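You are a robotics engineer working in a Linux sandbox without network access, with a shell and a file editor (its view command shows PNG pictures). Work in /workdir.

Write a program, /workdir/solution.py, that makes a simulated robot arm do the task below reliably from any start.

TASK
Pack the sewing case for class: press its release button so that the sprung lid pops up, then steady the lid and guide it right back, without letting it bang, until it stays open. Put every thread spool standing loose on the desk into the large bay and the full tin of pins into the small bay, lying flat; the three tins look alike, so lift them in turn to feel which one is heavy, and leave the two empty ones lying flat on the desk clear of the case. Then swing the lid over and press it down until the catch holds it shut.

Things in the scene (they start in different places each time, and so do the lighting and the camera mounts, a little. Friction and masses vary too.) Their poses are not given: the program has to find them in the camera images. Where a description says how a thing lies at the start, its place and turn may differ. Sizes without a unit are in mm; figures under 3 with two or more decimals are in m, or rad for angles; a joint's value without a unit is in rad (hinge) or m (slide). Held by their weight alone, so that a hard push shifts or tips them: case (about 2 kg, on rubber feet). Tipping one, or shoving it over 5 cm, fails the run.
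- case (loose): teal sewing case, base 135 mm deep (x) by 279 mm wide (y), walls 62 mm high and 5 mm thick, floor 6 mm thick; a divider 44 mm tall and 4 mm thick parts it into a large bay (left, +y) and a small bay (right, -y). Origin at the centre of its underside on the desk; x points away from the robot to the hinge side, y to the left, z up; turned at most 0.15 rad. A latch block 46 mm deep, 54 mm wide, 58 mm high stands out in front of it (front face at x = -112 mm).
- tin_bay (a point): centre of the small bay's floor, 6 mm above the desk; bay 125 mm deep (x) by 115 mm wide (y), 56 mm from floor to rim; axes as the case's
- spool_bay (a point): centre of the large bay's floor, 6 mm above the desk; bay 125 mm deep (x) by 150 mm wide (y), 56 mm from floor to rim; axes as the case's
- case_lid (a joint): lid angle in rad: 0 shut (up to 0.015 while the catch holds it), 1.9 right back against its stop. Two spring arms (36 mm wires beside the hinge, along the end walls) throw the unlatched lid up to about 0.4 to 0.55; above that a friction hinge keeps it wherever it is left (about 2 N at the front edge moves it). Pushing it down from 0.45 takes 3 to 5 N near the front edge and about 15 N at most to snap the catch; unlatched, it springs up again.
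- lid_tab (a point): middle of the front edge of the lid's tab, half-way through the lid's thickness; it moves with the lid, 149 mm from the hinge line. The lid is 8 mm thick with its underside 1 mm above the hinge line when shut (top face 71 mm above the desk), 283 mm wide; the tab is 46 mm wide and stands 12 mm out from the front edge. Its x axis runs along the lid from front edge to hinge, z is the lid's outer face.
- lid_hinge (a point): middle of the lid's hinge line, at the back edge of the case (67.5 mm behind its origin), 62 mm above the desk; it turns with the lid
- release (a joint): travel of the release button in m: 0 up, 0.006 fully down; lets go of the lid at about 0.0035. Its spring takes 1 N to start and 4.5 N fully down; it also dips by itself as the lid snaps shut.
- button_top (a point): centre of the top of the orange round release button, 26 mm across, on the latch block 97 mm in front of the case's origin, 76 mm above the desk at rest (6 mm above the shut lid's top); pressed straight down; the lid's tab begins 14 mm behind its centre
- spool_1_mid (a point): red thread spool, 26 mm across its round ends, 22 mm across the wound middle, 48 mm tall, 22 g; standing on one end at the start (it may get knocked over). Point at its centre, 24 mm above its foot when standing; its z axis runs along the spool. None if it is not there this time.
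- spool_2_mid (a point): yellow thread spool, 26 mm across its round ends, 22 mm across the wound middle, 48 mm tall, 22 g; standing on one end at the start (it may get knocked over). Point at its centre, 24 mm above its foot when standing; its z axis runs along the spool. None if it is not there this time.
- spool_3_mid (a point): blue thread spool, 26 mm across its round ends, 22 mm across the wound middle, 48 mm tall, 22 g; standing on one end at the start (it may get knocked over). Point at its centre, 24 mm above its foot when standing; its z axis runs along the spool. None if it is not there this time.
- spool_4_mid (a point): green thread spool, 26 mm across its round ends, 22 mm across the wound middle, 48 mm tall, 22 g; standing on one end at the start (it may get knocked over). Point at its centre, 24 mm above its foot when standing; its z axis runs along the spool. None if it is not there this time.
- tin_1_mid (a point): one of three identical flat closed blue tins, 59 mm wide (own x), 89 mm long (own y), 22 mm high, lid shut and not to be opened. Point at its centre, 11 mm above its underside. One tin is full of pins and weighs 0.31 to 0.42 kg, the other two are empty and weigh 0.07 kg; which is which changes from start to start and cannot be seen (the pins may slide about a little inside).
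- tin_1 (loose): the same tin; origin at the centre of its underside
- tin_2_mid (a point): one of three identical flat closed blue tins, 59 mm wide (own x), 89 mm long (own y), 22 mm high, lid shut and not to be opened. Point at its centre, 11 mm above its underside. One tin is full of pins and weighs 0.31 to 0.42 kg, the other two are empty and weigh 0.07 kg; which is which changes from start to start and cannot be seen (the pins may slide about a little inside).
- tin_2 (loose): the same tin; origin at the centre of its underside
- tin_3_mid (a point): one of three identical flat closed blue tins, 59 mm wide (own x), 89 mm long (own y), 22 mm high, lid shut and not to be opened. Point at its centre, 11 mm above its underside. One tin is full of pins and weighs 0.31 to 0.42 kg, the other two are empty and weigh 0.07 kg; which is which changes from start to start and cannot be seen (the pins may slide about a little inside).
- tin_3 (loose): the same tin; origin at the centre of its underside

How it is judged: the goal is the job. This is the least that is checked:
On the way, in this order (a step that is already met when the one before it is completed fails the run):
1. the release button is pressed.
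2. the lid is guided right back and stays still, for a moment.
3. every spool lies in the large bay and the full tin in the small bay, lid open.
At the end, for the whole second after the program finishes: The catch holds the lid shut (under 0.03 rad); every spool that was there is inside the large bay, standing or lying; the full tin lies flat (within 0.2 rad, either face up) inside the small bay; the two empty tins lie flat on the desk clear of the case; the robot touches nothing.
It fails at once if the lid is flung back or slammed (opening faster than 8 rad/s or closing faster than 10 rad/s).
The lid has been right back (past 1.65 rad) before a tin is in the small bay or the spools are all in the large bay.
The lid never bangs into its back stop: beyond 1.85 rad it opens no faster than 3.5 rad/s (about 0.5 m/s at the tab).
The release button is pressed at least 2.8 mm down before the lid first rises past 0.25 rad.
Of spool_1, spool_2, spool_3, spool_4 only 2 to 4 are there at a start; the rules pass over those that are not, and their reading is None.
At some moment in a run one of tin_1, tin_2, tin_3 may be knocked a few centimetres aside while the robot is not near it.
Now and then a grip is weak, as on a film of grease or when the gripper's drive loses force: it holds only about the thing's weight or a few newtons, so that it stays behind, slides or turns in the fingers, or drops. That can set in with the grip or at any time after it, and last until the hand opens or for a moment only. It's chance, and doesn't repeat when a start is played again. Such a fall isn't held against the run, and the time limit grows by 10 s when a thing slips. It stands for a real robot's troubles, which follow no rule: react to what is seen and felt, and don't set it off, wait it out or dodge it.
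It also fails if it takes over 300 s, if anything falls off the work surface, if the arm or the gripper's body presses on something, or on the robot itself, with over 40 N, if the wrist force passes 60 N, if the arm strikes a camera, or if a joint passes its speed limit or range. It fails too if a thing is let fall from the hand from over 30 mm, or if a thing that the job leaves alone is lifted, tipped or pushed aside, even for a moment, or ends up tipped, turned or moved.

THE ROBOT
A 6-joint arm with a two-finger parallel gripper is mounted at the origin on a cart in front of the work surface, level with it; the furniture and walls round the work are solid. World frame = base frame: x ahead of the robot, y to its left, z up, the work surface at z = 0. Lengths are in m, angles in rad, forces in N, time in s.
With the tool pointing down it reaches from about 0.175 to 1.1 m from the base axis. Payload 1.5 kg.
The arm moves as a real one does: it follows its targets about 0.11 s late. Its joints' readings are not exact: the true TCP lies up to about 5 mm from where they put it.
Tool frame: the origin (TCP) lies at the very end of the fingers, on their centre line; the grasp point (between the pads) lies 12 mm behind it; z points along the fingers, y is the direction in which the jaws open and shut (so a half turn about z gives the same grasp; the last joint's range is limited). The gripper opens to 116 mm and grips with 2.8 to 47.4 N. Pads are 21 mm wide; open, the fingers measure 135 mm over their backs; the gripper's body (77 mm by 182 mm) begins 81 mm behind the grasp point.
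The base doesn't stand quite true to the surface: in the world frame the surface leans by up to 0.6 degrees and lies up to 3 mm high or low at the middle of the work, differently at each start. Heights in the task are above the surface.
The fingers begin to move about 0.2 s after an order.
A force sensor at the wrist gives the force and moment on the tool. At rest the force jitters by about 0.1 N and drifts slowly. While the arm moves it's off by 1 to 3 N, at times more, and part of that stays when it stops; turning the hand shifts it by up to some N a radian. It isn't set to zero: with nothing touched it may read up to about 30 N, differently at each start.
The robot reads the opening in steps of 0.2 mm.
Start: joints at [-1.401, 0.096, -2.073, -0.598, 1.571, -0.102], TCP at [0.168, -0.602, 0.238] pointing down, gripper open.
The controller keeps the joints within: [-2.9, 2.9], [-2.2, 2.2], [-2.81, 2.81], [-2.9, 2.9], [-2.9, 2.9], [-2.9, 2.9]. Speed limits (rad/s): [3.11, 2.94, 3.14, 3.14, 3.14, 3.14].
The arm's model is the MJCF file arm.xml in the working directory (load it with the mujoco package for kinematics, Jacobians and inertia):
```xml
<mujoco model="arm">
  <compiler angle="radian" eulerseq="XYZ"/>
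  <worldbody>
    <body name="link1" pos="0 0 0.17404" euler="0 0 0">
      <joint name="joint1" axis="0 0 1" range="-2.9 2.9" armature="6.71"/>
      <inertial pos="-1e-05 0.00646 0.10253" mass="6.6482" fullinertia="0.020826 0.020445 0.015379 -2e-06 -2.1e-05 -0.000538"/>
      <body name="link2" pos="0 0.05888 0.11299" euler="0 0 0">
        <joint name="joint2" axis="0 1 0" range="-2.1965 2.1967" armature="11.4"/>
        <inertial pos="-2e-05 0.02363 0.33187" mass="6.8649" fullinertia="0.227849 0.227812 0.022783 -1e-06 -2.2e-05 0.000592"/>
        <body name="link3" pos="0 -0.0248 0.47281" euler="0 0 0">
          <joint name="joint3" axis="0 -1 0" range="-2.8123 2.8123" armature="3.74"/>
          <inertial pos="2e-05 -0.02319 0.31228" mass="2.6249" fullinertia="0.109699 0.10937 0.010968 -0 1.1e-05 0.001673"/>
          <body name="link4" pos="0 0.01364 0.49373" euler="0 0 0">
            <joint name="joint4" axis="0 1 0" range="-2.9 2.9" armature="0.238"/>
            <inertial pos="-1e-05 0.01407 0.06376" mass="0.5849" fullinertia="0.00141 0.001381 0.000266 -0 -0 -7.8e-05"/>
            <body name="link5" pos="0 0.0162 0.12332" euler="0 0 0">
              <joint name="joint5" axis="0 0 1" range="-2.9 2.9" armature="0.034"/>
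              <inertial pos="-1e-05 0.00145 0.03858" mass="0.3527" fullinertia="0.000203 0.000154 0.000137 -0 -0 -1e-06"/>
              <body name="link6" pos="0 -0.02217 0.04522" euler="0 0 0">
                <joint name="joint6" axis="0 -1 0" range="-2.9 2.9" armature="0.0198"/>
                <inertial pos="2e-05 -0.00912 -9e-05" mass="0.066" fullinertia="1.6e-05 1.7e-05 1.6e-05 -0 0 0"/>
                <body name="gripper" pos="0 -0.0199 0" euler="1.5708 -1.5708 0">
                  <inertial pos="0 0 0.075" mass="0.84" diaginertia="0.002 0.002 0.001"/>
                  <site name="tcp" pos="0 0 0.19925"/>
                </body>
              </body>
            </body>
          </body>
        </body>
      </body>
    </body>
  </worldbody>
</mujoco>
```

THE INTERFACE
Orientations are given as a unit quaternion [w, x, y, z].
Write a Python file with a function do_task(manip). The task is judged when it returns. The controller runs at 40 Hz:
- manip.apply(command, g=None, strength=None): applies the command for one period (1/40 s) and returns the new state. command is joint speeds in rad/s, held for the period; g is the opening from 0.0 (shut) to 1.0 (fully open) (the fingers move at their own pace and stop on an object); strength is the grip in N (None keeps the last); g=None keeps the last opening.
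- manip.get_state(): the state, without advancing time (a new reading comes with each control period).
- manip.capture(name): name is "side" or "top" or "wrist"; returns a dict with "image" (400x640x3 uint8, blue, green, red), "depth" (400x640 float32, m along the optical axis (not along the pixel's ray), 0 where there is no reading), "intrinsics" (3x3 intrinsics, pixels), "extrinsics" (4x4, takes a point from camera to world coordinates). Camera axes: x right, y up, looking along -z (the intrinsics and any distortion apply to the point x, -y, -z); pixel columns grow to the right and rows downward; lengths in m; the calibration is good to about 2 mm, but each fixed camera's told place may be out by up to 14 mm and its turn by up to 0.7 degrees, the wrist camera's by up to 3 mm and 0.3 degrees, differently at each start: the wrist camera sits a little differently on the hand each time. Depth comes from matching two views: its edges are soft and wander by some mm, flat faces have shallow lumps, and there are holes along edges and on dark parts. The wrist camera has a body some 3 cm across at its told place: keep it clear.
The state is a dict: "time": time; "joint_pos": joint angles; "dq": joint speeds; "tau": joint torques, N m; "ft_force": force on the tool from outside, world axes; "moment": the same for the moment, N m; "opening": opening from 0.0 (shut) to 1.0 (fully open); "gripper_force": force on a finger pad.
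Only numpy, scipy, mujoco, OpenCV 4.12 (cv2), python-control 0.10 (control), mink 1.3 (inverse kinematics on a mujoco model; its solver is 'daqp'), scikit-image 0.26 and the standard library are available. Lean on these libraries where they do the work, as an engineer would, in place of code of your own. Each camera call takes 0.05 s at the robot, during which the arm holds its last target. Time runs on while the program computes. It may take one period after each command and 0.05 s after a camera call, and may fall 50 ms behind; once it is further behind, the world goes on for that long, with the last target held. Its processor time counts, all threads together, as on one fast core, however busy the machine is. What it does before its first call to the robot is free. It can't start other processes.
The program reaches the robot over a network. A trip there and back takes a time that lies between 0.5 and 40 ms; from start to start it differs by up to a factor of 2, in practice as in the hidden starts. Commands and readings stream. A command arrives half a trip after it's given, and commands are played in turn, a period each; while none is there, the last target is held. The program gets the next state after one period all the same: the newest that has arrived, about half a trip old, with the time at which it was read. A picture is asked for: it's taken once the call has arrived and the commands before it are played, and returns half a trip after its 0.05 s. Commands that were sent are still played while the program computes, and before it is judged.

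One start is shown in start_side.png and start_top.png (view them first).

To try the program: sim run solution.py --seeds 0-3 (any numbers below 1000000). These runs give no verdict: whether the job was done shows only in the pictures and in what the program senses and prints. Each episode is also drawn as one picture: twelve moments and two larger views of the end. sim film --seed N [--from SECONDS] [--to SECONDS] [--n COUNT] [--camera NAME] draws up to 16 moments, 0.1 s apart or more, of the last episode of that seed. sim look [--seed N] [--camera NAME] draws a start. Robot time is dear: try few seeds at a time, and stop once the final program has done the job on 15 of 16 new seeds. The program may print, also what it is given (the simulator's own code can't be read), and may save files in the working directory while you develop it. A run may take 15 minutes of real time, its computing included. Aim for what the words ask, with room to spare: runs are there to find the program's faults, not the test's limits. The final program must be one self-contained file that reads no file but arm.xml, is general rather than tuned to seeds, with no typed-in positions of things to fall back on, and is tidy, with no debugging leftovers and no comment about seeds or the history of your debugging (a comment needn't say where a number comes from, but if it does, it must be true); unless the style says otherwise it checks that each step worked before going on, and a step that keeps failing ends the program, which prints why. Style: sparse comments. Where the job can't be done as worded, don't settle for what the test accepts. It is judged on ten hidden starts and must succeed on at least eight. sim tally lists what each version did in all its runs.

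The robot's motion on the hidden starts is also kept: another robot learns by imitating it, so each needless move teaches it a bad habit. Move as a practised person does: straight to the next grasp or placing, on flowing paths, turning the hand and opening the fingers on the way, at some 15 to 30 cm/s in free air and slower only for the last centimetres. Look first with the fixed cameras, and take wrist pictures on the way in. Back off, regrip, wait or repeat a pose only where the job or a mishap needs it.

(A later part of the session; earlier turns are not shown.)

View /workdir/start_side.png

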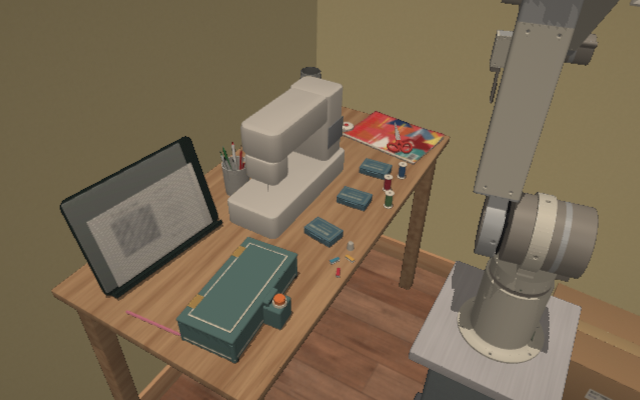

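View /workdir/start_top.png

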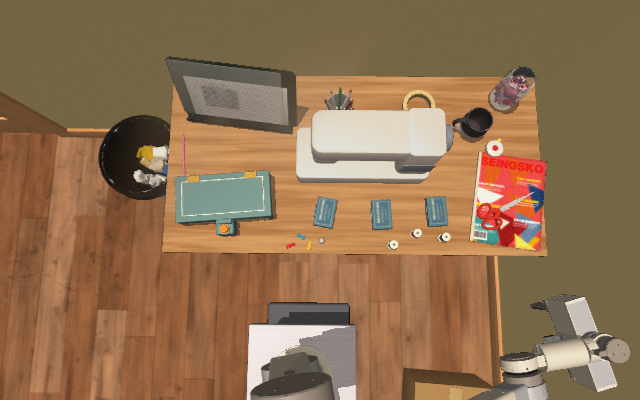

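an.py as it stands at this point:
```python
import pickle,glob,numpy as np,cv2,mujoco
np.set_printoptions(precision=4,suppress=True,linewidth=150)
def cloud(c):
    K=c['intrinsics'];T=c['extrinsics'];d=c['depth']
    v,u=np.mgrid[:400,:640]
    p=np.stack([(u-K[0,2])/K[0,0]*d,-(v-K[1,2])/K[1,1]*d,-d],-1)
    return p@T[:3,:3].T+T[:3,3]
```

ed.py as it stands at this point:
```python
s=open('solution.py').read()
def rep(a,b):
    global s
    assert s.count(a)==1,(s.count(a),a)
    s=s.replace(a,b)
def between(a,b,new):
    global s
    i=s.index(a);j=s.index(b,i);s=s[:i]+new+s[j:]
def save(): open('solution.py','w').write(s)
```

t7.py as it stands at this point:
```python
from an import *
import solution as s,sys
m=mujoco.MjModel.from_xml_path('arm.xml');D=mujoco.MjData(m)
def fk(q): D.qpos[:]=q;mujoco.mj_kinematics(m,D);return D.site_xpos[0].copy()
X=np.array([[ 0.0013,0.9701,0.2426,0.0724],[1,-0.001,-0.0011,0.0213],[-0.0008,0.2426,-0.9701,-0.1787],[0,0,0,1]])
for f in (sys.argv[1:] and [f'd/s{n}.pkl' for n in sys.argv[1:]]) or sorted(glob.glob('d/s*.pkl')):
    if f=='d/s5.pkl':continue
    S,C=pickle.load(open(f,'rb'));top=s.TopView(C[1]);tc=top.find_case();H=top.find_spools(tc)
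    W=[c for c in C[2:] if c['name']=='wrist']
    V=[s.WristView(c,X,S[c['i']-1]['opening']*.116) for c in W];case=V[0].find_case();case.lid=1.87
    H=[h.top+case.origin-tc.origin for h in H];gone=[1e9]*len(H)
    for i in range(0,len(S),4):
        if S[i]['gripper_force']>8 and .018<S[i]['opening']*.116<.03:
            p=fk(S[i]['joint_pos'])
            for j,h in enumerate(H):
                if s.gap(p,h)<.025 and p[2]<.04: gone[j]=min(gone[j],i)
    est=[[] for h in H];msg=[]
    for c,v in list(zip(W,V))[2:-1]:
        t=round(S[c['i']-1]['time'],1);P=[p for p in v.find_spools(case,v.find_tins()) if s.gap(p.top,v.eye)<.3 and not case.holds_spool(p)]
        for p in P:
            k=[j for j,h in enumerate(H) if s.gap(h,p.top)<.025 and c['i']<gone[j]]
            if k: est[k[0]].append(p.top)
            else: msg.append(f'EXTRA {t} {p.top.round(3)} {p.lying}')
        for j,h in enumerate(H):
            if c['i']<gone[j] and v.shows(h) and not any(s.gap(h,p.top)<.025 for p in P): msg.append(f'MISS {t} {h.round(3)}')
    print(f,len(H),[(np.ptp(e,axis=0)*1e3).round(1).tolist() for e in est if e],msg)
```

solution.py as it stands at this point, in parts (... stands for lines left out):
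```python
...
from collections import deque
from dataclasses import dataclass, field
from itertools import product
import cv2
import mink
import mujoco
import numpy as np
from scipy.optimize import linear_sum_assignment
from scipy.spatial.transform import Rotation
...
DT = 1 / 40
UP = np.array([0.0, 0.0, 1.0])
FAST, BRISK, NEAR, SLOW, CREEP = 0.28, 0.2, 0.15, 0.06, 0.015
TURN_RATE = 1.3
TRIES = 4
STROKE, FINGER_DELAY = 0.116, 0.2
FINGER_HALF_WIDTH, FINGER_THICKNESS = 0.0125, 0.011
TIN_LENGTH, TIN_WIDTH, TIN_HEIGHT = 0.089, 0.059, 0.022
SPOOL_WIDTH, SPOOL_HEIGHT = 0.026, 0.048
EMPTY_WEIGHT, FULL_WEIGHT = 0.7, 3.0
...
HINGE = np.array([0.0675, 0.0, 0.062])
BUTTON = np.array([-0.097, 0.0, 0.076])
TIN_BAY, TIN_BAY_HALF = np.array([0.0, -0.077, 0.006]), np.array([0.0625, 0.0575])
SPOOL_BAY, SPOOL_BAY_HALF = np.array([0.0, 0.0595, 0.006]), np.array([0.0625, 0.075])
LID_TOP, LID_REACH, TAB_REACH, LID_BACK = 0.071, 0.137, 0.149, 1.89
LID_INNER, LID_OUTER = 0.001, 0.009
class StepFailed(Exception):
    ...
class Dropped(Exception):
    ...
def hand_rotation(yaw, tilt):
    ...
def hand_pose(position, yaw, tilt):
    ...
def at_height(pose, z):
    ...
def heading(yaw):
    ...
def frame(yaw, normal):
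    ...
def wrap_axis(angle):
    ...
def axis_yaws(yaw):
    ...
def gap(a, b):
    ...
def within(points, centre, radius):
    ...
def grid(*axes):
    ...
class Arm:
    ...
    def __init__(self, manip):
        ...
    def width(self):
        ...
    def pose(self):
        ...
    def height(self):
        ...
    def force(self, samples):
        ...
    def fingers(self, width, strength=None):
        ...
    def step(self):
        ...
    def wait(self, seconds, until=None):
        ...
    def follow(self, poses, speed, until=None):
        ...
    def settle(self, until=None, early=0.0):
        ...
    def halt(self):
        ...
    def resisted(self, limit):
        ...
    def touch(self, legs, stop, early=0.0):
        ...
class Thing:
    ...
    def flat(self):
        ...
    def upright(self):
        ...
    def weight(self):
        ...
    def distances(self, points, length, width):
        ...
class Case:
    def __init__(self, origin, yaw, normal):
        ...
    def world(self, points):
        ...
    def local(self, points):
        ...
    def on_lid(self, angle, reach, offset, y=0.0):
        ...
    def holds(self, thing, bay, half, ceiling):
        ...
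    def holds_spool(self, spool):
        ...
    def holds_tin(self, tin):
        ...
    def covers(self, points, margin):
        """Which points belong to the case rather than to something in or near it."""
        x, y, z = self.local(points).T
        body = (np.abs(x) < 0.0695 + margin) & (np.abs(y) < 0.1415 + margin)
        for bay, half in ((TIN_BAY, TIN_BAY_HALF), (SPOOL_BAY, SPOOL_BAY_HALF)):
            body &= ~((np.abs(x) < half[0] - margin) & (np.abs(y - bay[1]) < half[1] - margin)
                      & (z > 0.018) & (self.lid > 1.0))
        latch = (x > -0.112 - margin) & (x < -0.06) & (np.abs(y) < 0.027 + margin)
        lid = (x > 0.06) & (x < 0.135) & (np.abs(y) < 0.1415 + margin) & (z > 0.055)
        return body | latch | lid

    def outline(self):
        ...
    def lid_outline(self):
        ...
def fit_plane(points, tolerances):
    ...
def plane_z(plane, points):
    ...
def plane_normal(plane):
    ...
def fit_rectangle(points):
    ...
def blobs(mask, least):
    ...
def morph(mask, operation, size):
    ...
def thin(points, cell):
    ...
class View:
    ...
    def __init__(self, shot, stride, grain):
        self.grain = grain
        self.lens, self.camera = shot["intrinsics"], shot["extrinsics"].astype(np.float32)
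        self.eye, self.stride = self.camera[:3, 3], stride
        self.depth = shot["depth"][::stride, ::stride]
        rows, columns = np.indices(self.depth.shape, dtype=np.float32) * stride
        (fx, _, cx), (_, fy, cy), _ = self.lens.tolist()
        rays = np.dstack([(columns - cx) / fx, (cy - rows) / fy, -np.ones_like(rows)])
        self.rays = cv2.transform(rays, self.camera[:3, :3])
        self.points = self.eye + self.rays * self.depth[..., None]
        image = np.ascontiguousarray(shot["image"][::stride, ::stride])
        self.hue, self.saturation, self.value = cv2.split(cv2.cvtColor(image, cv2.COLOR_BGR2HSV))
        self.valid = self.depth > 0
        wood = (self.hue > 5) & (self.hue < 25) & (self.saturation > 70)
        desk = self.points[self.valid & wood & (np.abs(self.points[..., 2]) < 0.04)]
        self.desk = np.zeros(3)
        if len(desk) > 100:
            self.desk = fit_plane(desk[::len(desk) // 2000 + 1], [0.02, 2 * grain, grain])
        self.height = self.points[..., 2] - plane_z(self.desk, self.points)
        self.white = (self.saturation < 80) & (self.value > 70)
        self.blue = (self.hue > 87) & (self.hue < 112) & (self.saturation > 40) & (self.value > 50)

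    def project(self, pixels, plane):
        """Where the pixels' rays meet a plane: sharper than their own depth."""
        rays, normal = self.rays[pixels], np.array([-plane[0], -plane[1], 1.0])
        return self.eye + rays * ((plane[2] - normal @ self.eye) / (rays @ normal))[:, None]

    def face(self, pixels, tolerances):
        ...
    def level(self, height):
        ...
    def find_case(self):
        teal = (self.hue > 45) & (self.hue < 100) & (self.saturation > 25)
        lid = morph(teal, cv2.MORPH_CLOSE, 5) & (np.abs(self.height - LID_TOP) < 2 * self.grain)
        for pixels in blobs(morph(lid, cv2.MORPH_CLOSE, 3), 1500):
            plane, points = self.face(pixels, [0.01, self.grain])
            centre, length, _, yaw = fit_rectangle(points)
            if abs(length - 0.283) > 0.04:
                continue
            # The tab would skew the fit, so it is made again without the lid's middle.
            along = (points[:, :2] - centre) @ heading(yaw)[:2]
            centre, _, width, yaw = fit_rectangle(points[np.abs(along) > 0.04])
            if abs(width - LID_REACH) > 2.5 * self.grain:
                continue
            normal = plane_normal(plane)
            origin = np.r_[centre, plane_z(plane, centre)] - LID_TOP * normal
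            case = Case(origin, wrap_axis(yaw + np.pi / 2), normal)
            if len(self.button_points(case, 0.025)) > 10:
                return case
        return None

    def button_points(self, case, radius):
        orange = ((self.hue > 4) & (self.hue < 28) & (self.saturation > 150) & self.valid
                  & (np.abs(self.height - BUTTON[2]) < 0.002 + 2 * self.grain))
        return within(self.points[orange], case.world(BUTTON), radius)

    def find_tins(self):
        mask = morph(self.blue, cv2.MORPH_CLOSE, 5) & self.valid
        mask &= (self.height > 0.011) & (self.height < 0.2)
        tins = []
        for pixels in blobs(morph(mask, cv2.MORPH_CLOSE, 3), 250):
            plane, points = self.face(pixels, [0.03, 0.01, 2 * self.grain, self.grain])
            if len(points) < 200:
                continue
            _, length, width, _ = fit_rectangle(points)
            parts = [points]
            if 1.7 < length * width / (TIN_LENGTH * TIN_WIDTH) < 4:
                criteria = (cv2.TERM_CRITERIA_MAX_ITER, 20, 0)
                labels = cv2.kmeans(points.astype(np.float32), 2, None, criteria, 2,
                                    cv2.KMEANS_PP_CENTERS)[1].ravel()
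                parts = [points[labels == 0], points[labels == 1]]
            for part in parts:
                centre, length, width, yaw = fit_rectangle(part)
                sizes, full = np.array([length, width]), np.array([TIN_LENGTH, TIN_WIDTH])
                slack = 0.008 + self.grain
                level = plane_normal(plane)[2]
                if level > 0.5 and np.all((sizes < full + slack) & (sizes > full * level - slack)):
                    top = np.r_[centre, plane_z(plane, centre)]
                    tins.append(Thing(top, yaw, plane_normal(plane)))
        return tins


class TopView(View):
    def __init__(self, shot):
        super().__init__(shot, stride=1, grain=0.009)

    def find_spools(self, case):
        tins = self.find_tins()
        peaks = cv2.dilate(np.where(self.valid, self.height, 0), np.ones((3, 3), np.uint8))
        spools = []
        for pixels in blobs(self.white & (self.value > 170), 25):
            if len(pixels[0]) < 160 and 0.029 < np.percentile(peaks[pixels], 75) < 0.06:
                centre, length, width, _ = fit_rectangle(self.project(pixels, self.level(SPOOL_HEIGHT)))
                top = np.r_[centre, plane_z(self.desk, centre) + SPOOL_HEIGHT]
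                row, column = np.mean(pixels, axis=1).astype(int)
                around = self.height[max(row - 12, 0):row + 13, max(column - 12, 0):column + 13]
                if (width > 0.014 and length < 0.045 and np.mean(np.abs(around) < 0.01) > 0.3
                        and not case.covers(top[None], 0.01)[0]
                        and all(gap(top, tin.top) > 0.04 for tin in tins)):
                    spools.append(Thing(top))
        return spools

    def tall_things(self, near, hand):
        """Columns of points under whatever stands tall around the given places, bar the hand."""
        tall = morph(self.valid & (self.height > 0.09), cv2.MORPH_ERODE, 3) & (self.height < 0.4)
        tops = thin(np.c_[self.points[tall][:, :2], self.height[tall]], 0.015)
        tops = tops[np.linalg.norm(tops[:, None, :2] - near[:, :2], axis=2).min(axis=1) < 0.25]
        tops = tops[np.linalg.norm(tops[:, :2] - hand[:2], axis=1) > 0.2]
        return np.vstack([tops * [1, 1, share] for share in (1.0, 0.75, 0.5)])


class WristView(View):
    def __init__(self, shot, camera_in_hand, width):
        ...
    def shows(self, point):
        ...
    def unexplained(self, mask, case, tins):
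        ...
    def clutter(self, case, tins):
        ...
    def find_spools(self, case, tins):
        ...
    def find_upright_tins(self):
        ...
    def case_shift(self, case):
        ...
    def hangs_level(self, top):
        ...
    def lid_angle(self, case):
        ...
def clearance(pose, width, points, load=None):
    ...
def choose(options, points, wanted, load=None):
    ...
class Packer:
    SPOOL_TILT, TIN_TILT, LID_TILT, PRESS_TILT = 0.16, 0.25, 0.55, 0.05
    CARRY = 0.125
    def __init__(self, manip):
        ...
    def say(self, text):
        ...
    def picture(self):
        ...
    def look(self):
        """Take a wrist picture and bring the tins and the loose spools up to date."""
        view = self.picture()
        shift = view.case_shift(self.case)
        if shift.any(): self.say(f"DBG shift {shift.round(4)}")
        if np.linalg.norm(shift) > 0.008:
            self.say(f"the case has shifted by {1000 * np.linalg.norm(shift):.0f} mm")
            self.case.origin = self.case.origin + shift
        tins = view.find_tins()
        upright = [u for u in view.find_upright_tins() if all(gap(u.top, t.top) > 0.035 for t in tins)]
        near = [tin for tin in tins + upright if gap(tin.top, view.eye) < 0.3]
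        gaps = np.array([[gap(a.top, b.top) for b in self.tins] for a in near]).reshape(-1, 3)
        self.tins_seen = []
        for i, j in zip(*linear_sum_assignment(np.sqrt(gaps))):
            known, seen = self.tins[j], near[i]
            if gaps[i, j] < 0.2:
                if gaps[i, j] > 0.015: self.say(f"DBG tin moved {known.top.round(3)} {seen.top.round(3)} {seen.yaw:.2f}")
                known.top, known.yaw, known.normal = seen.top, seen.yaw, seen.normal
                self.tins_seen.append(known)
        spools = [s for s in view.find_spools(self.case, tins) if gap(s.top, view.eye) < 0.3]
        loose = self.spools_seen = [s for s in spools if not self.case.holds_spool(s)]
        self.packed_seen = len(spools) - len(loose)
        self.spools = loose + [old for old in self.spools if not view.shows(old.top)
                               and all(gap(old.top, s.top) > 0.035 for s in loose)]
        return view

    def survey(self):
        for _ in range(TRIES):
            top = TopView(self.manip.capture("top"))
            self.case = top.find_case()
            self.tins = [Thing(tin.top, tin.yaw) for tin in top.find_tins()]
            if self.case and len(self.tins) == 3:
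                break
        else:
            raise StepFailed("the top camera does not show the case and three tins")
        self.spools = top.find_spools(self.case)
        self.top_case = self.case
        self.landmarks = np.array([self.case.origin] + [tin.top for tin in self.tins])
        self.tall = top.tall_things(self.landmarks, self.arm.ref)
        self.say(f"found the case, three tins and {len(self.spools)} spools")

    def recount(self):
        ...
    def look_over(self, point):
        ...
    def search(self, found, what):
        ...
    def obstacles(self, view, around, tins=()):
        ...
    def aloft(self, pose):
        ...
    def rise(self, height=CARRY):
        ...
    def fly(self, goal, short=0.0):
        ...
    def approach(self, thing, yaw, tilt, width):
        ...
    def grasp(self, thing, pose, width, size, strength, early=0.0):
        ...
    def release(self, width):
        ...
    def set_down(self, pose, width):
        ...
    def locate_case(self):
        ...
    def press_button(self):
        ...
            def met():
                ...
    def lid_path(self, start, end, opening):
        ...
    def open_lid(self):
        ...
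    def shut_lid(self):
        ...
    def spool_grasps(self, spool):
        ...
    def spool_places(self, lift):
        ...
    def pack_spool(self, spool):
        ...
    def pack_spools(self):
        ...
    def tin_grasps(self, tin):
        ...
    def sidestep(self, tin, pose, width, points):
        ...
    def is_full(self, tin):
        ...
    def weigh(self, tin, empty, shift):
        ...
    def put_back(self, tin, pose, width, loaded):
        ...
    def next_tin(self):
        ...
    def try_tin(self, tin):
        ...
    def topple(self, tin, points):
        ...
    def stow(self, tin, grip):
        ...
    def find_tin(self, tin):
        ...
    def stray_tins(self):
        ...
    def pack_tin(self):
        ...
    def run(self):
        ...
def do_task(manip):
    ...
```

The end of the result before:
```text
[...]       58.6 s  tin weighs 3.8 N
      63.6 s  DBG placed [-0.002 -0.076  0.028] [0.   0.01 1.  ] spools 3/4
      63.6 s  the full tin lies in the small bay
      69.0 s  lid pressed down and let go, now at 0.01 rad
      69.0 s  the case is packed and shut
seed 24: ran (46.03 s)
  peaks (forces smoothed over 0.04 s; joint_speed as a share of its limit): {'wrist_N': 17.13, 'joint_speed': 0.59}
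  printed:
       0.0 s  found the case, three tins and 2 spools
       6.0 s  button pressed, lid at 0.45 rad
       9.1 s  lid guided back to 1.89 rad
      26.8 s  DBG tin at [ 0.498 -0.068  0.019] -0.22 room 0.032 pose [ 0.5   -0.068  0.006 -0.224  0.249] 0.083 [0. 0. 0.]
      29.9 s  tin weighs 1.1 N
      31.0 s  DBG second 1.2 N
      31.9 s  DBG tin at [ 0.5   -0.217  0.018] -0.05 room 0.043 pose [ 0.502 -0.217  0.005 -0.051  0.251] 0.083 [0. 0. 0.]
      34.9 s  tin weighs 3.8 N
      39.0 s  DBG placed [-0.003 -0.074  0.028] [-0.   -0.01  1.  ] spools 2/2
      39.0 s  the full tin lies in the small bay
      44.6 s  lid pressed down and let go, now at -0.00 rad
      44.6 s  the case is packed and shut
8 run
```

```bash
cd /workdir; cat > t8.py <<'E'
from an import *
import solution as s,sys
ims=[]
for f in sorted(glob.glob('d/s*.pkl')):
    S,C=pickle.load(open(f,'rb'));v=s.TopView(C[1]);k=v.find_case();T=v.find_tins()
    P=v.points;box=(P[...,0]>.42)&(P[...,0]<.56)&v.valid
    lid=box&(P[...,1]>.13)&(P[...,1]<.3)&(abs(v.height-.071)<.01)&(P[...,0]>.49);tin=s.morph(box&(P[...,1]<0)&(P[...,1]>-.46)&(abs(v.height-.022)<.007),cv2.MORPH_ERODE,5)
    h=lambda m:[np.percentile(a[m],[10,50,90]).astype(int).tolist() for a in(v.hue,v.saturation,v.value)]
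    print(f,k is not None,len(T),k and len(v.button_points(k,.025)),'lid',h(lid),'tin',h(tin))
    if k is None or len(T)!=3: ims.append(cv2.resize(np.hstack([C[1]['image'][140:270,140:480],np.dstack([v.blue*255]*3).astype('u1')[140:270,140:480]]),None,fx=2.8,fy=2.8))
if ims:cv2.imwrite('m.png',np.vstack(ims))
E
python t8.py
```

View /workdir/m.png

```text
d/s1.pkl True 3 58 lid [[35, 75, 77], [56, 62, 65], [145, 147, 183]] tin [[40, 88, 94], [32, 57, 80], [131, 136, 178]]
d/s10.pkl True 3 52 lid [[28, 75, 77], [44, 48, 52], [153, 157, 193]] tin [[39, 90, 96], [24, 42, 65], [145, 151, 189]]
d/s11.pkl True 3 58 lid [[72, 82, 84], [59, 64, 67], [147, 149, 160]] tin [[64, 94, 97], [30, 66, 91], [135, 140, 164]]
d/s12.pkl True 3 49 lid [[75, 83, 84], [54, 59, 63], [178, 184, 209]] tin [[62, 95, 98], [27, 74, 97], [164, 172, 210]]
d/s13.pkl True 3 57 lid [[65, 80, 81], [39, 53, 56], [159, 166, 178]] tin [[52, 94, 98], [26, 53, 74], [146, 152, 188]]
d/s14.pkl True 3 63 lid [[56, 80, 82], [57, 62, 65], [151, 153, 171]] tin [[48, 93, 97], [26, 61, 87], [143, 147, 181]]
d/s15.pkl True 3 57 lid [[75, 76, 77], [45, 49, 52], [190, 195, 203]] tin [[51, 92, 96], [25, 50, 68], [175, 180, 215]]
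d/s16.pkl True 3 57 lid [[79, 80, 81], [59, 64, 66], [178, 182, 187]] tin [[53, 92, 96], [29, 64, 91], [166, 173, 212]]
d/s17.pkl True 2 61 lid [[42, 64, 66], [38, 41, 44], [148, 152, 184]] tin [[39, 82, 90], [27, 42, 51], [122, 129, 160]]
d/s18.pkl True 3 59 lid [[77, 78, 79], [55, 59, 62], [150, 153, 157]] tin [[52, 92, 96], [32, 62, 86], [131, 136, 170]]
d/s19.pkl True 3 55 lid [[52, 77, 79], [39, 50, 54], [151, 154, 181]] tin [[43, 91, 97], [27, 50, 85], [142, 147, 186]]
d/s2.pkl True 3 57 lid [[77, 78, 79], [50, 53, 56], [170, 177, 184]] tin [[52, 93, 96], [27, 67, 90], [136, 141, 175]]
d/s20.pkl True 2 62 lid [[25, 81, 82], [48, 68, 72], [127, 130, 187]] tin [[56, 94, 97], [26, 62, 89], [119, 123, 148]]
d/s21.pkl True 3 58 lid [[80, 81, 82], [49, 51, 53], [167, 169, 171]] tin [[51, 95, 98], [23, 58, 77], [153, 157, 192]]
d/s22.pkl True 3 55 lid [[77, 78, 79], [50, 53, 55], [191, 194, 198]] tin [[68, 95, 97], [29, 70, 88], [165, 169, 200]]
d/s23.pkl True 3 63 lid [[76, 77, 79], [60, 62, 65], [122, 124, 126]] tin [[44, 89, 94], [31, 56, 81], [110, 115, 146]]
d/s24.pkl True 3 58 lid [[80, 82, 84], [50, 56, 61], [182, 187, 203]] tin [[52, 94, 98], [24, 58, 88], [166, 172, 212]]
d/s3.pkl True 3 60 lid [[82, 83, 84], [51, 54, 57], [168, 173, 179]] tin [[61, 95, 98], [26, 63, 92], [150, 158, 192]]
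d/s4.pkl True 3 62 lid [[75, 80, 82], [47, 61, 64], [187, 191, 222]] tin [[73, 94, 97], [32, 73, 92], [167, 172, 199]]
d/s5.pkl True 3 54 lid [[75, 76, 78], [44, 54, 58], [174, 190, 200]] tin [[46, 85, 94], [28, 46, 78], [165, 175, 208]]
d/s6.pkl True 3 60 lid [[80, 82, 84], [40, 50, 54], [166, 171, 190]] tin [[60, 98, 99], [24, 60, 75], [146, 153, 185]]
d/s7.pkl True 3 53 lid [[79, 82, 83], [51, 59, 63], [155, 160, 169]] tin [[71, 96, 98], [30, 77, 97], [137, 143, 165]]
d/s8.pkl True 3 62 lid [[68, 70, 71], [45, 48, 52], [192, 197, 203]] tin [[53, 89, 93], [35, 58, 77], [155, 162, 196]]
d/s9.pkl True 3 59 lid [[78, 79, 80], [50, 53, 56], [189, 196, 203]] tin [[50, 94, 97], [30, 71, 91], [159, 167, 211]]
```

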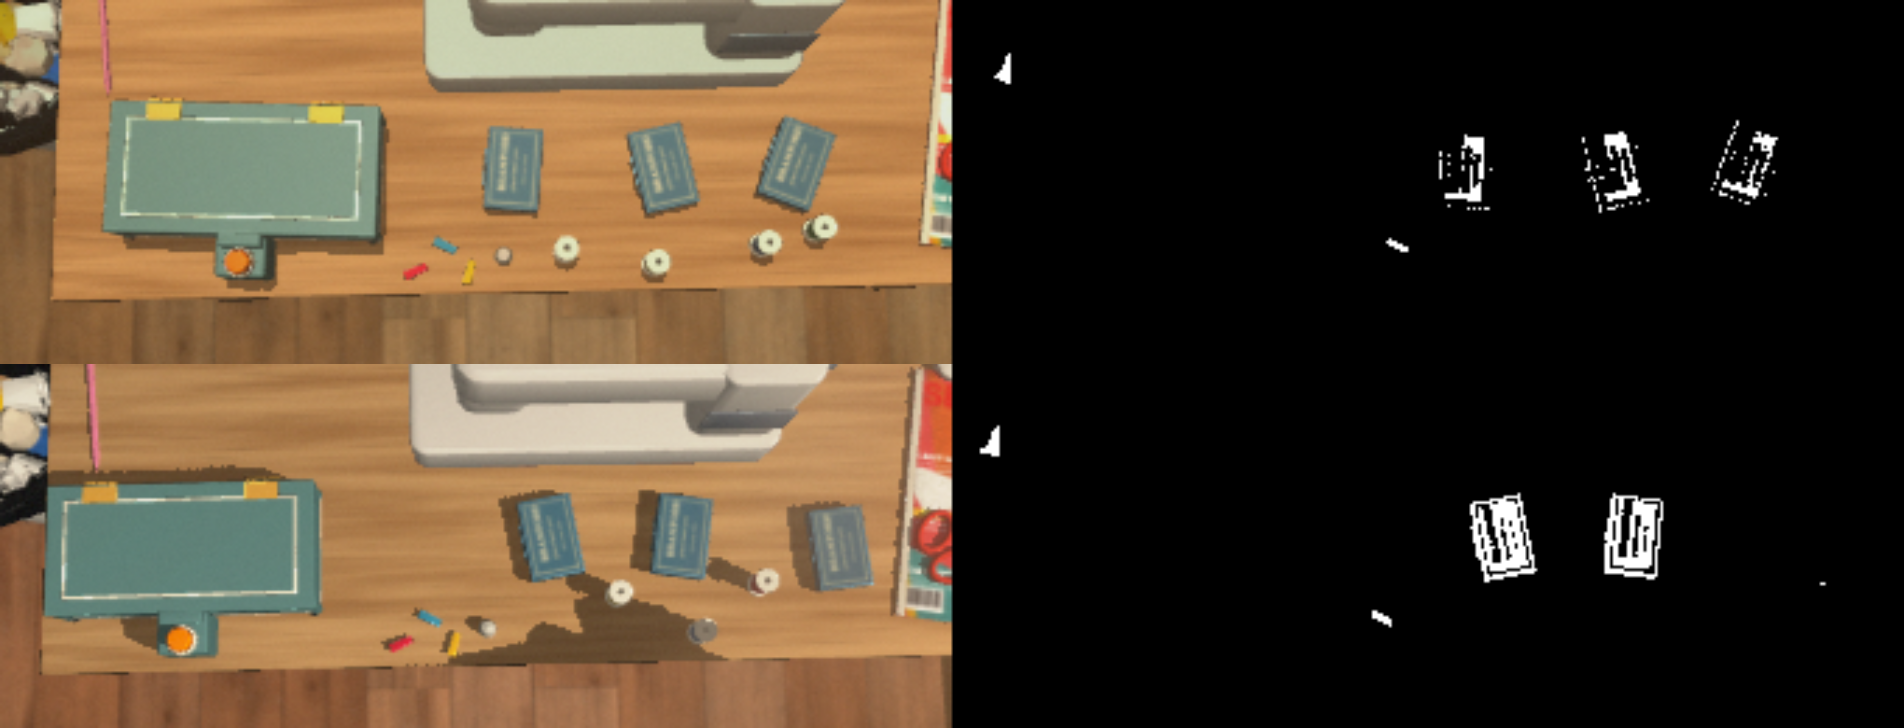

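```bash
cd /workdir; cat > t9.py <<'E'
from an import *
import solution as s,sys
X=np.array([[ 0.0013,0.9701,0.2426,0.0724],[1,-0.001,-0.0011,0.0213],[-0.0008,0.2426,-0.9701,-0.1787],[0,0,0,1]])
def st(v,im,top):
    L=np.log(im.astype('f4')+4);I=L[...,0]-L[...,2];P=v.points;h=v.height
    box=(P[...,0]>.42)&(P[...,0]<.56)&v.valid&(P[...,1]<0)&(P[...,1]>-.46)
    desk=box&(abs(h)<.005);tin=s.morph(box&(abs(h-.022)<(.008 if top else .003)),cv2.MORPH_ERODE,5);mach=v.valid&(P[...,0]>.56)&(P[...,0]<.62)&(P[...,1]<-.02)&(P[...,1]>-.3)&(h>.02)&(h<.08)
    sp=box&(h>(.036 if top else .044))&(h<.055)
    d=np.median(I[desk]);dv=np.median(v.value[desk]);f=lambda m,q:np.percentile(I[m]-d,q).round(2) if m.any() else None
    return f"d {d:.2f} desk {f(desk,[95])} tin {f(tin,[10,30,50,90])} mach {f(mach,[50,98])} spool {f(sp,[50])} val {np.median(v.value[tin])/dv:.2f} {np.median(v.value[sp])/dv if sp.any() else 0:.2f} hue {np.median(v.hue[tin])} sat {np.median(v.saturation[tin])}"
for f in sorted(glob.glob('d/s*.pkl')):
    S,C=pickle.load(open(f,'rb'));print(f[2:-4],'T',st(s.TopView(C[1]),C[1]['image'],1))
    if len(C)>6: c=C[5];print('    W',st(s.WristView(c,X,.046),c['image'][::2,::2],0))
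E
python t9.py
```

```text
s1 T d -0.85 desk [0.06] tin [0.77 0.94 1.09 1.22] mach [0.67 0.7 ] spool [0.67] val 0.66 1.19 hue 88.0 sat 58.0
    W d -0.78 desk [0.06] tin [0.59 0.86 1.   1.07] mach [0.58 0.61] spool [0.59] val 0.65 1.23 hue 92.0 sat 54.0
s10 T d -0.79 desk [0.07] tin [0.71 0.84 0.96 1.07] mach [0.65 0.73] spool [0.67] val 0.69 1.16 hue 90.0 sat 44.0
    W d -0.80 desk [0.06] tin [0.64 0.97 1.18 1.22] mach [0.6  0.63] spool [0.63] val 0.68 1.30 hue 94.0 sat 83.0
s11 T d -0.77 desk [0.05] tin [0.77 0.94 1.05 1.2 ] mach [0.65 0.67] spool [0.62] val 0.70 0.53 hue 94.0 sat 63.0
    W d -0.74 desk [0.06] tin [0.69 0.88 1.01 1.19] mach [0.61 0.64] spool [0.56] val 0.72 1.18 hue 95.0 sat 62.0
s12 T d -0.75 desk [0.08] tin [0.75 0.94 1.08 1.22] mach [0.73 0.76] spool [0.73] val 0.78 1.11 hue 95.0 sat 73.0
    W d -0.70 desk [0.07] tin [0.62 0.96 1.18 1.22] mach [0.61 0.64] spool None val 0.78 0.00 hue 98.0 sat 99.0
s13 T d -0.74 desk [0.07] tin [0.72 0.88 0.96 1.07] mach [0.63 0.68] spool [0.63] val 0.75 1.22 hue 94.0 sat 53.0
    W d -0.70 desk [0.06] tin [0.59 0.91 1.08 1.13] mach [0.59 0.61] spool [0.6] val 0.75 1.23 hue 97.0 sat 84.0
s14 T d -0.80 desk [0.07] tin [0.76 0.94 1.08 1.21] mach [0.68 0.76] spool [0.69] val 0.66 1.14 hue 93.0 sat 63.0
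    W d -0.74 desk [0.08] tin [0.58 0.87 0.99 1.07] mach [0.56 0.58] spool [0.58] val 0.66 1.28 hue 95.0 sat 61.0
s15 T d -0.73 desk [0.1] tin [0.69 0.82 0.93 1.03] mach [0.74 0.74] spool [0.75] val 0.77 1.04 hue 92.0 sat 49.0
    W d -0.74 desk [0.08] tin [0.78 0.88 1.01 1.16] mach [0.64 0.81] spool [0.75] val 0.74 1.05 hue 94.0 sat 61.0
s16 T d -0.77 desk [0.09] tin [0.78 1.02 1.14 1.22] mach [0.79 0.8 ] spool [0.77] val 0.73 1.06 hue 95.0 sat 81.0
    W d -0.74 desk [0.06] tin [0.62 0.89 1.04 1.08] mach [0.75 0.78] spool [0.73] val 0.71 1.12 hue 95.0 sat 69.0
s17 T d -0.86 desk [0.06] tin [0.74 0.89 0.99 1.07] mach [0.72 0.74] spool None val 0.66 0.00 hue 83.0 sat 43.0
s18 T d -0.81 desk [0.06] tin [0.81 0.99 1.1  1.21] mach [0.66 0.73] spool [0.66] val 0.67 1.22 hue 93.0 sat 66.0
    W d -0.78 desk [0.06] tin [0.67 0.92 1.14 1.2 ] mach [0.6  0.63] spool [0.64] val 0.68 1.24 hue 93.0 sat 80.0
s19 T d -0.80 desk [0.07] tin [0.75 0.91 1.03 1.19] mach [0.71 0.8 ] spool [0.7] val 0.71 1.16 hue 92.0 sat 54.0
    W d -0.74 desk [0.12] tin [0.7  0.86 1.   1.19] mach [0.68 0.69] spool [0.73] val 0.71 1.17 hue 94.0 sat 60.0
s2 T d -0.81 desk [0.08] tin [0.79 0.95 1.08 1.23] mach [0.71 0.79] spool [0.7] val 0.67 1.17 hue 93.0 sat 62.0
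    W d -0.75 desk [0.06] tin [0.66 0.89 1.15 1.22] mach [0.67 0.78] spool [0.56] val 0.69 0.86 hue 96.0 sat 88.0
s20 T d -0.75 desk [0.12] tin [0.73 0.88 1.01 1.17] mach [0.58 0.6 ] spool [0.54] val 0.66 1.23 hue 94.0 sat 62.0
s21 T d -0.75 desk [0.08] tin [0.75 0.89 1.   1.1 ] mach [0.71 0.72] spool [0.7] val 0.73 1.13 hue 96.0 sat 58.0
    W d -0.74 desk [0.05] tin [0.65 0.99 1.19 1.23] mach [0.67 0.7 ] spool [0.71] val 0.72 1.21 hue 97.0 sat 95.0
s22 T d -0.78 desk [0.1] tin [0.75 0.96 1.09 1.18] mach [0.8  0.81] spool [0.78] val 0.71 1.01 hue 94.5 sat 70.5
    W d -0.78 desk [0.07] tin [0.67 0.94 1.2  1.24] mach [0.84 0.86] spool [0.66] val 0.70 0.90 hue 95.0 sat 89.0
s23 T d -0.85 desk [0.06] tin [0.78 0.95 1.06 1.22] mach [0.62 0.64] spool [0.6] val 0.65 1.31 hue 88.5 sat 54.0
    W d -0.80 desk [0.08] tin [0.6  0.93 1.15 1.19] mach [0.64 0.69] spool [0.69] val 0.66 1.20 hue 93.0 sat 77.0
s24 T d -0.73 desk [0.1] tin [0.71 0.86 0.97 1.14] mach [0.75 0.77] spool [0.75] val 0.76 0.99 hue 94.0 sat 55.0
    W d -0.74 desk [0.12] tin [0.69 0.98 1.21 1.25] mach [0.79 0.8 ] spool [0.81] val 0.73 1.09 hue 97.0 sat 98.0
s3 T d -0.75 desk [0.06] tin [0.75 0.93 1.04 1.19] mach [0.66 0.69] spool [0.66] val 0.76 1.21 hue 95.0 sat 66.0
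    W d -0.73 desk [0.06] tin [0.62 0.94 1.16 1.2 ] mach [0.59 0.62] spool [0.65] val 0.72 1.17 hue 96.0 sat 91.0
s4 T d -0.75 desk [0.11] tin [0.77 0.92 1.06 1.19] mach [0.79 0.79] spool [0.78] val 0.73 1.04 hue 94.0 sat 69.0
    W d -0.75 desk [0.07] tin [0.66 0.95 1.13 1.18] mach [0.61 0.84] spool [0.71] val 0.69 1.09 hue 96.0 sat 83.0
s5 T d -0.81 desk [0.1] tin [0.74 0.89 1.01 1.18] mach [0.84 0.86] spool [0.83] val 0.73 1.02 hue 87.0 sat 50.0
    W d -0.78 desk [0.11] tin [0.67 0.97 1.17 1.21] mach [0.82 0.84] spool [0.81] val 0.71 1.06 hue 94.0 sat 85.0
s6 T d -0.73 desk [0.06] tin [0.74 0.9  1.   1.07] mach [0.73 0.74] spool [0.75] val 0.75 1.09 hue 97.0 sat 62.0
    W d -0.73 desk [0.06] tin [0.69 1.02 1.21 1.26] mach [0.76 0.78] spool [0.81] val 0.76 1.19 hue 97.0 sat 100.0
s7 T d -0.80 desk [0.06] tin [0.82 0.98 1.11 1.25] mach [0.78 0.81] spool None val 0.73 0.00 hue 95.0 sat 71.0
    W d -0.76 desk [0.06] tin [0.65 0.99 1.21 1.25] mach [0.63 0.74] spool None val 0.71 0.00 hue 97.0 sat 95.0
s8 T d -0.83 desk [0.11] tin [0.77 0.97 1.08 1.18] mach [0.87 0.9 ] spool [0.83] val 0.68 1.01 hue 89.0 sat 59.0
    W d -0.83 desk [0.11] tin [0.73 0.93 1.16 1.21] mach [0.88 0.92] spool [0.55] val 0.69 0.86 hue 93.0 sat 75.0
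s9 T d -0.80 desk [0.08] tin [0.81 1.   1.11 1.23] mach [0.78 0.81] spool [0.78] val 0.75 1.09 hue 94.0 sat 70.0
    W d -0.73 desk [0.05] tin [0.67 0.85 1.04 1.15] mach [0.66 0.74] spool [0.7] val 0.72 1.16 hue 95.0 sat 69.0
```

```bash
cd /workdir; python - <<'E'
from ed import *
between("        wood = (self.hue > 5)","    def project",'''        wood = (self.hue > 5) & (self.hue < 25) & (self.saturation > 70)
        desk = self.valid & wood & (np.abs(self.points[..., 2]) < 0.04)
        if desk.sum() < 100:
            raise StepFailed("a picture does not show the desk")
        sample = slice(None, None, desk.sum() // 2000 + 1)
        self.desk = fit_plane(self.points[desk][sample], [0.02, 2 * grain, grain])
        self.height = self.points[..., 2] - plane_z(self.desk, self.points)
        # Colours are judged against the desk's, which takes out the tint of the lighting.
        blueness = np.log((image[..., 0] + np.float32(4)) / (image[..., 2] + np.float32(4)))
        blueness -= np.median(blueness[desk][sample])
        self.not_wood = blueness > 0.3
        self.white = self.not_wood & (self.saturation < 100) & (self.value > 60)
        self.blue = (blueness > 0.72) & (self.value < 0.95 * np.median(self.value[desk][sample]))

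''')
rep('''        lid = morph(teal, cv2.MORPH_CLOSE, 5) & (np.abs(self.height - LID_TOP) < 2 * self.grain)
        for pixels in blobs(morph(lid, cv2.MORPH_CLOSE, 3), 1500):
''','''        level = np.abs(self.height - LID_TOP) < 2 * self.grain
        masks = (morph(morph(colour, cv2.MORPH_CLOSE, 5) & level, cv2.MORPH_CLOSE, 3)
                 for colour in (teal, self.not_wood))
        for pixels in (blob for mask in masks for blob in blobs(mask, 1500)):
''')
rep('''    def find_tins(self):
        mask = morph(self.blue, cv2.MORPH_CLOSE, 5) & self.valid
        mask &= (self.height > 0.011) & (self.height < 0.2)
''','''    def find_tins(self, case):
        mask = self.blue & self.valid & (self.height > 0.011) & (self.height < 0.2)
        mask[mask] = ~case.covers(self.points[mask], 0.002)
''')
rep('''        for pixels in blobs(morph(mask, cv2.MORPH_CLOSE, 3), 250):''','''        for pixels in blobs(morph(mask, cv2.MORPH_CLOSE, 5), 250):''')
rep('''        body = (np.abs(x) < 0.0695 + margin) & (np.abs(y) < 0.1415 + margin)
''','''        body = (np.abs(x) < 0.0695 + margin) & (np.abs(y) < 0.1415 + margin) & (z < 0.08 + margin)
''')
between("    def find_spools(self, case):","    def tall_things",'''    def find_spools(self, case):
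        peaks = cv2.dilate(np.where(self.valid, self.height, 0), np.ones((3, 3), np.uint8))
        mask = self.white & (peaks > 0.005) & (peaks < 0.1)
        points = self.project(mask, self.level(TIN_HEIGHT))
        free = np.ones(len(points), bool)
        for tin in self.find_tins(case):
            free &= tin.distances(points, TIN_LENGTH, TIN_WIDTH) > 0.005
        mask[mask] = free
        spools = []
        for pixels in blobs(morph(mask, cv2.MORPH_OPEN, 2), 25):
            if len(pixels[0]) > 160 or not 0.029 < np.percentile(peaks[pixels], 75) < 0.06:
                continue
            centre, length, width, _ = fit_rectangle(self.project(pixels, self.level(SPOOL_HEIGHT)))
            top = np.r_[centre, plane_z(self.desk, centre) + SPOOL_HEIGHT]
            row, column = np.mean(pixels, axis=1).astype(int)
            around = self.height[max(row - 12, 0):row + 13, max(column - 12, 0):column + 13]
            on_desk = np.mean(np.abs(around) < 0.01) > 0.3 and not case.covers(top[None], 0.01)[0]
            if width > 0.014 and length < 0.045 and on_desk:
                spools.append(Thing(top))
        return spools

''')
rep("blobs(morph(mask, cv2.MORPH_OPEN, 2), 25)","blobs(morph(mask, cv2.MORPH_OPEN, 3), 25)")
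rep("tins = view.find_tins()","tins = view.find_tins(self.case)")
rep('''            self.tins = [Thing(tin.top, tin.yaw) for tin in top.find_tins()]
            if self.case and len(self.tins) == 3:
''','''            tins = top.find_tins(self.case) if self.case else []
            if len(tins) == 3:
''')
rep('''        self.spools = top.find_spools(self.case)
''','''        self.tins = [Thing(tin.top, tin.yaw) for tin in tins]
        self.spools = top.find_spools(self.case)
''')
save()
E
cat > t10.py <<'E'
from an import *
import solution as s,sys,time
X=np.array([[ 0.0013,0.9701,0.2426,0.0724],[1,-0.001,-0.0011,0.0213],[-0.0008,0.2426,-0.9701,-0.1787],[0,0,0,1]])
fr=s.fit_rectangle
for f in sorted(glob.glob('d/s*.pkl')):
    S,C=pickle.load(open(f,'rb'));o=[];k0=None
    for c in C:
        if c['name']=='top':
            v=s.TopView(c);k=k0 or v.find_case();k0=k;o.append((len(v.find_tins(k)),len(v.find_spools(k))))
    W=[c for c in C[2:] if c['name']=='wrist'];w=[]
    if W and f!='d/s5.pkl':
        V=[s.WristView(c,X,S[c['i']-1]['opening']*.116) for c in W];case=V[0].find_case();case.lid=1.87
        for c,v in list(zip(W,V))[3:-1]:
            T=v.find_tins(case);U=v.find_upright_tins()
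            # reference: the hue rule
            b=v.blue;v.blue=(v.hue>87)&(v.hue<112)&(v.saturation>40)&(v.value>50);R=v.find_tins(case);v.blue=b
            d=[min([s.gap(t.top,r.top) for t in T] or [1]) for r in R if s.gap(r.top,v.eye)<.2]
            e=[t.top.round(2).tolist() for t in T if min([s.gap(t.top,r.top) for r in R] or [1])>.02]
            if (d and max(d)>.002) or e or U: w.append((round(S[c['i']-1]['time'],1),np.round(d,3).tolist(),e,[u.top.round(2).tolist() for u in U]))
    print(f,o,w)
for f in sorted(glob.glob('d/p_*')):
    d=pickle.load(open(f,'rb'))
    for n in('top','top2'): v=s.TopView(d[n]);k=v.find_case();print((len(v.find_tins(k)),len(v.find_spools(k))),end=' ')
E
python t10.py; sed -i 's/v.find_tins()/v.find_tins(case)/; s/V\[0\].find_case();case.lid/V and V[0].find_case()\n    if not case: continue\n    case.lid/' t7.py; python t7.py | grep -v "\] \[\]$"
```

```text
d/s1.pkl [(4, 3)] []
d/s10.pkl [(3, 3)] [(31.0, [], [], [[0.41, 0.09, 0.06]]), (34.7, [0.0], [], [[0.41, 0.17, 0.06]]), (39.5, [0.0, 0.0], [], [[0.51, 0.07, 0.06]])]
d/s11.pkl [(3, 3)] []
d/s12.pkl [(3, 4)] []
d/s13.pkl [(3, 3)] [(14.9, [], [], [[0.49, 0.21, 0.06]]), (37.5, [0.0], [], [[0.55, 0.05, 0.06]]), (40.1, [], [], [[0.51, 0.0, 0.06]]), (40.9, [], [], [[0.53, 0.32, 0.06], [0.51, 0.0, 0.06]])]
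d/s14.pkl [(3, 2)] []
d/s15.pkl [(3, 2)] [(10.7, [0.001, 0.0], [], [[0.58, -0.29, 0.07]]), (19.6, [], [], [[0.43, 0.33, 0.06], [0.43, 0.12, 0.06]]), (37.0, [0.001], [[0.5, -0.06, 0.02]], []), (42.1, [0.001], [[0.5, -0.21, 0.02]], [])]
d/s16.pkl [(3, 4)] []
d/s17.pkl [(3, 4), (3, 4), (3, 4), (3, 4)] []
d/s18.pkl [(3, 2), (3, 0)] []
d/s19.pkl [(3, 3), (3, 0)] [(33.6, [], [], [[0.55, 0.17, 0.06]])]
d/s2.pkl [(3, 3)] []
d/s20.pkl [(3, 3), (3, 3), (3, 3), (3, 3)] []
d/s21.pkl [(3, 3), (3, 0)] [(13.7, [0.0], [], [[0.42, 0.09, 0.06]])]
d/s22.pkl [(3, 4), (3, 0)] [(50.9, [0.0, 0.0], [[0.51, -0.05, 0.02]], [])]
d/s23.pkl [(3, 5), (3, 0)] []
d/s24.pkl [(3, 2), (3, 0)] []
d/s3.pkl [(3, 2)] [(20.5, [0.0], [], [[0.47, 0.08, 0.06]])]
d/s4.pkl [(3, 4)] []
d/s5.pkl [(2, 3)] []
d/s6.pkl [(3, 4)] [(10.4, [0.0], [], [[0.41, 0.24, 0.06]]), (46.2, [0.008, 0.0], [], [])]
d/s7.pkl [(3, 3)] []
d/s8.pkl [(3, 3)] [(10.2, [0.0, 0.0], [[0.6, -0.23, 0.07]], []), (41.3, [0.0], [[0.66, -0.03, 0.07]], [])]
d/s9.pkl [(3, 4)] [(40.8, [0.0], [], [[0.44, 0.34, 0.06]])]
(3, 3) (3, 3) (3, 2) (3, 2) (3, 3) (3, 3) (3, 4) (3, 4) (2, 3) (2, 3) (3, 4) (3, 4) d/s14.pkl 2 [[0.0, 0.0, 0.0], [0.0, 0.0, 0.0]] ['EXTRA 14.5 [0.479 0.017 0.02 ] True', 'EXTRA 15.3 [0.48  0.018 0.02 ] True']
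d/s15.pkl 2 [[0.0, 0.0, 0.0], [2.2, 0.1, 0.0]] ['EXTRA 14.7 [0.473 0.045 0.022] True', 'EXTRA 15.9 [0.472 0.045 0.022] True']
d/s19.pkl 3 [[0.0, 0.0, 0.0], [0.3, 0.9, 0.2]] ['EXTRA 28.5 [ 0.403 -0.462  0.043] False', 'MISS 28.5 [ 0.425 -0.449  0.043]']
```

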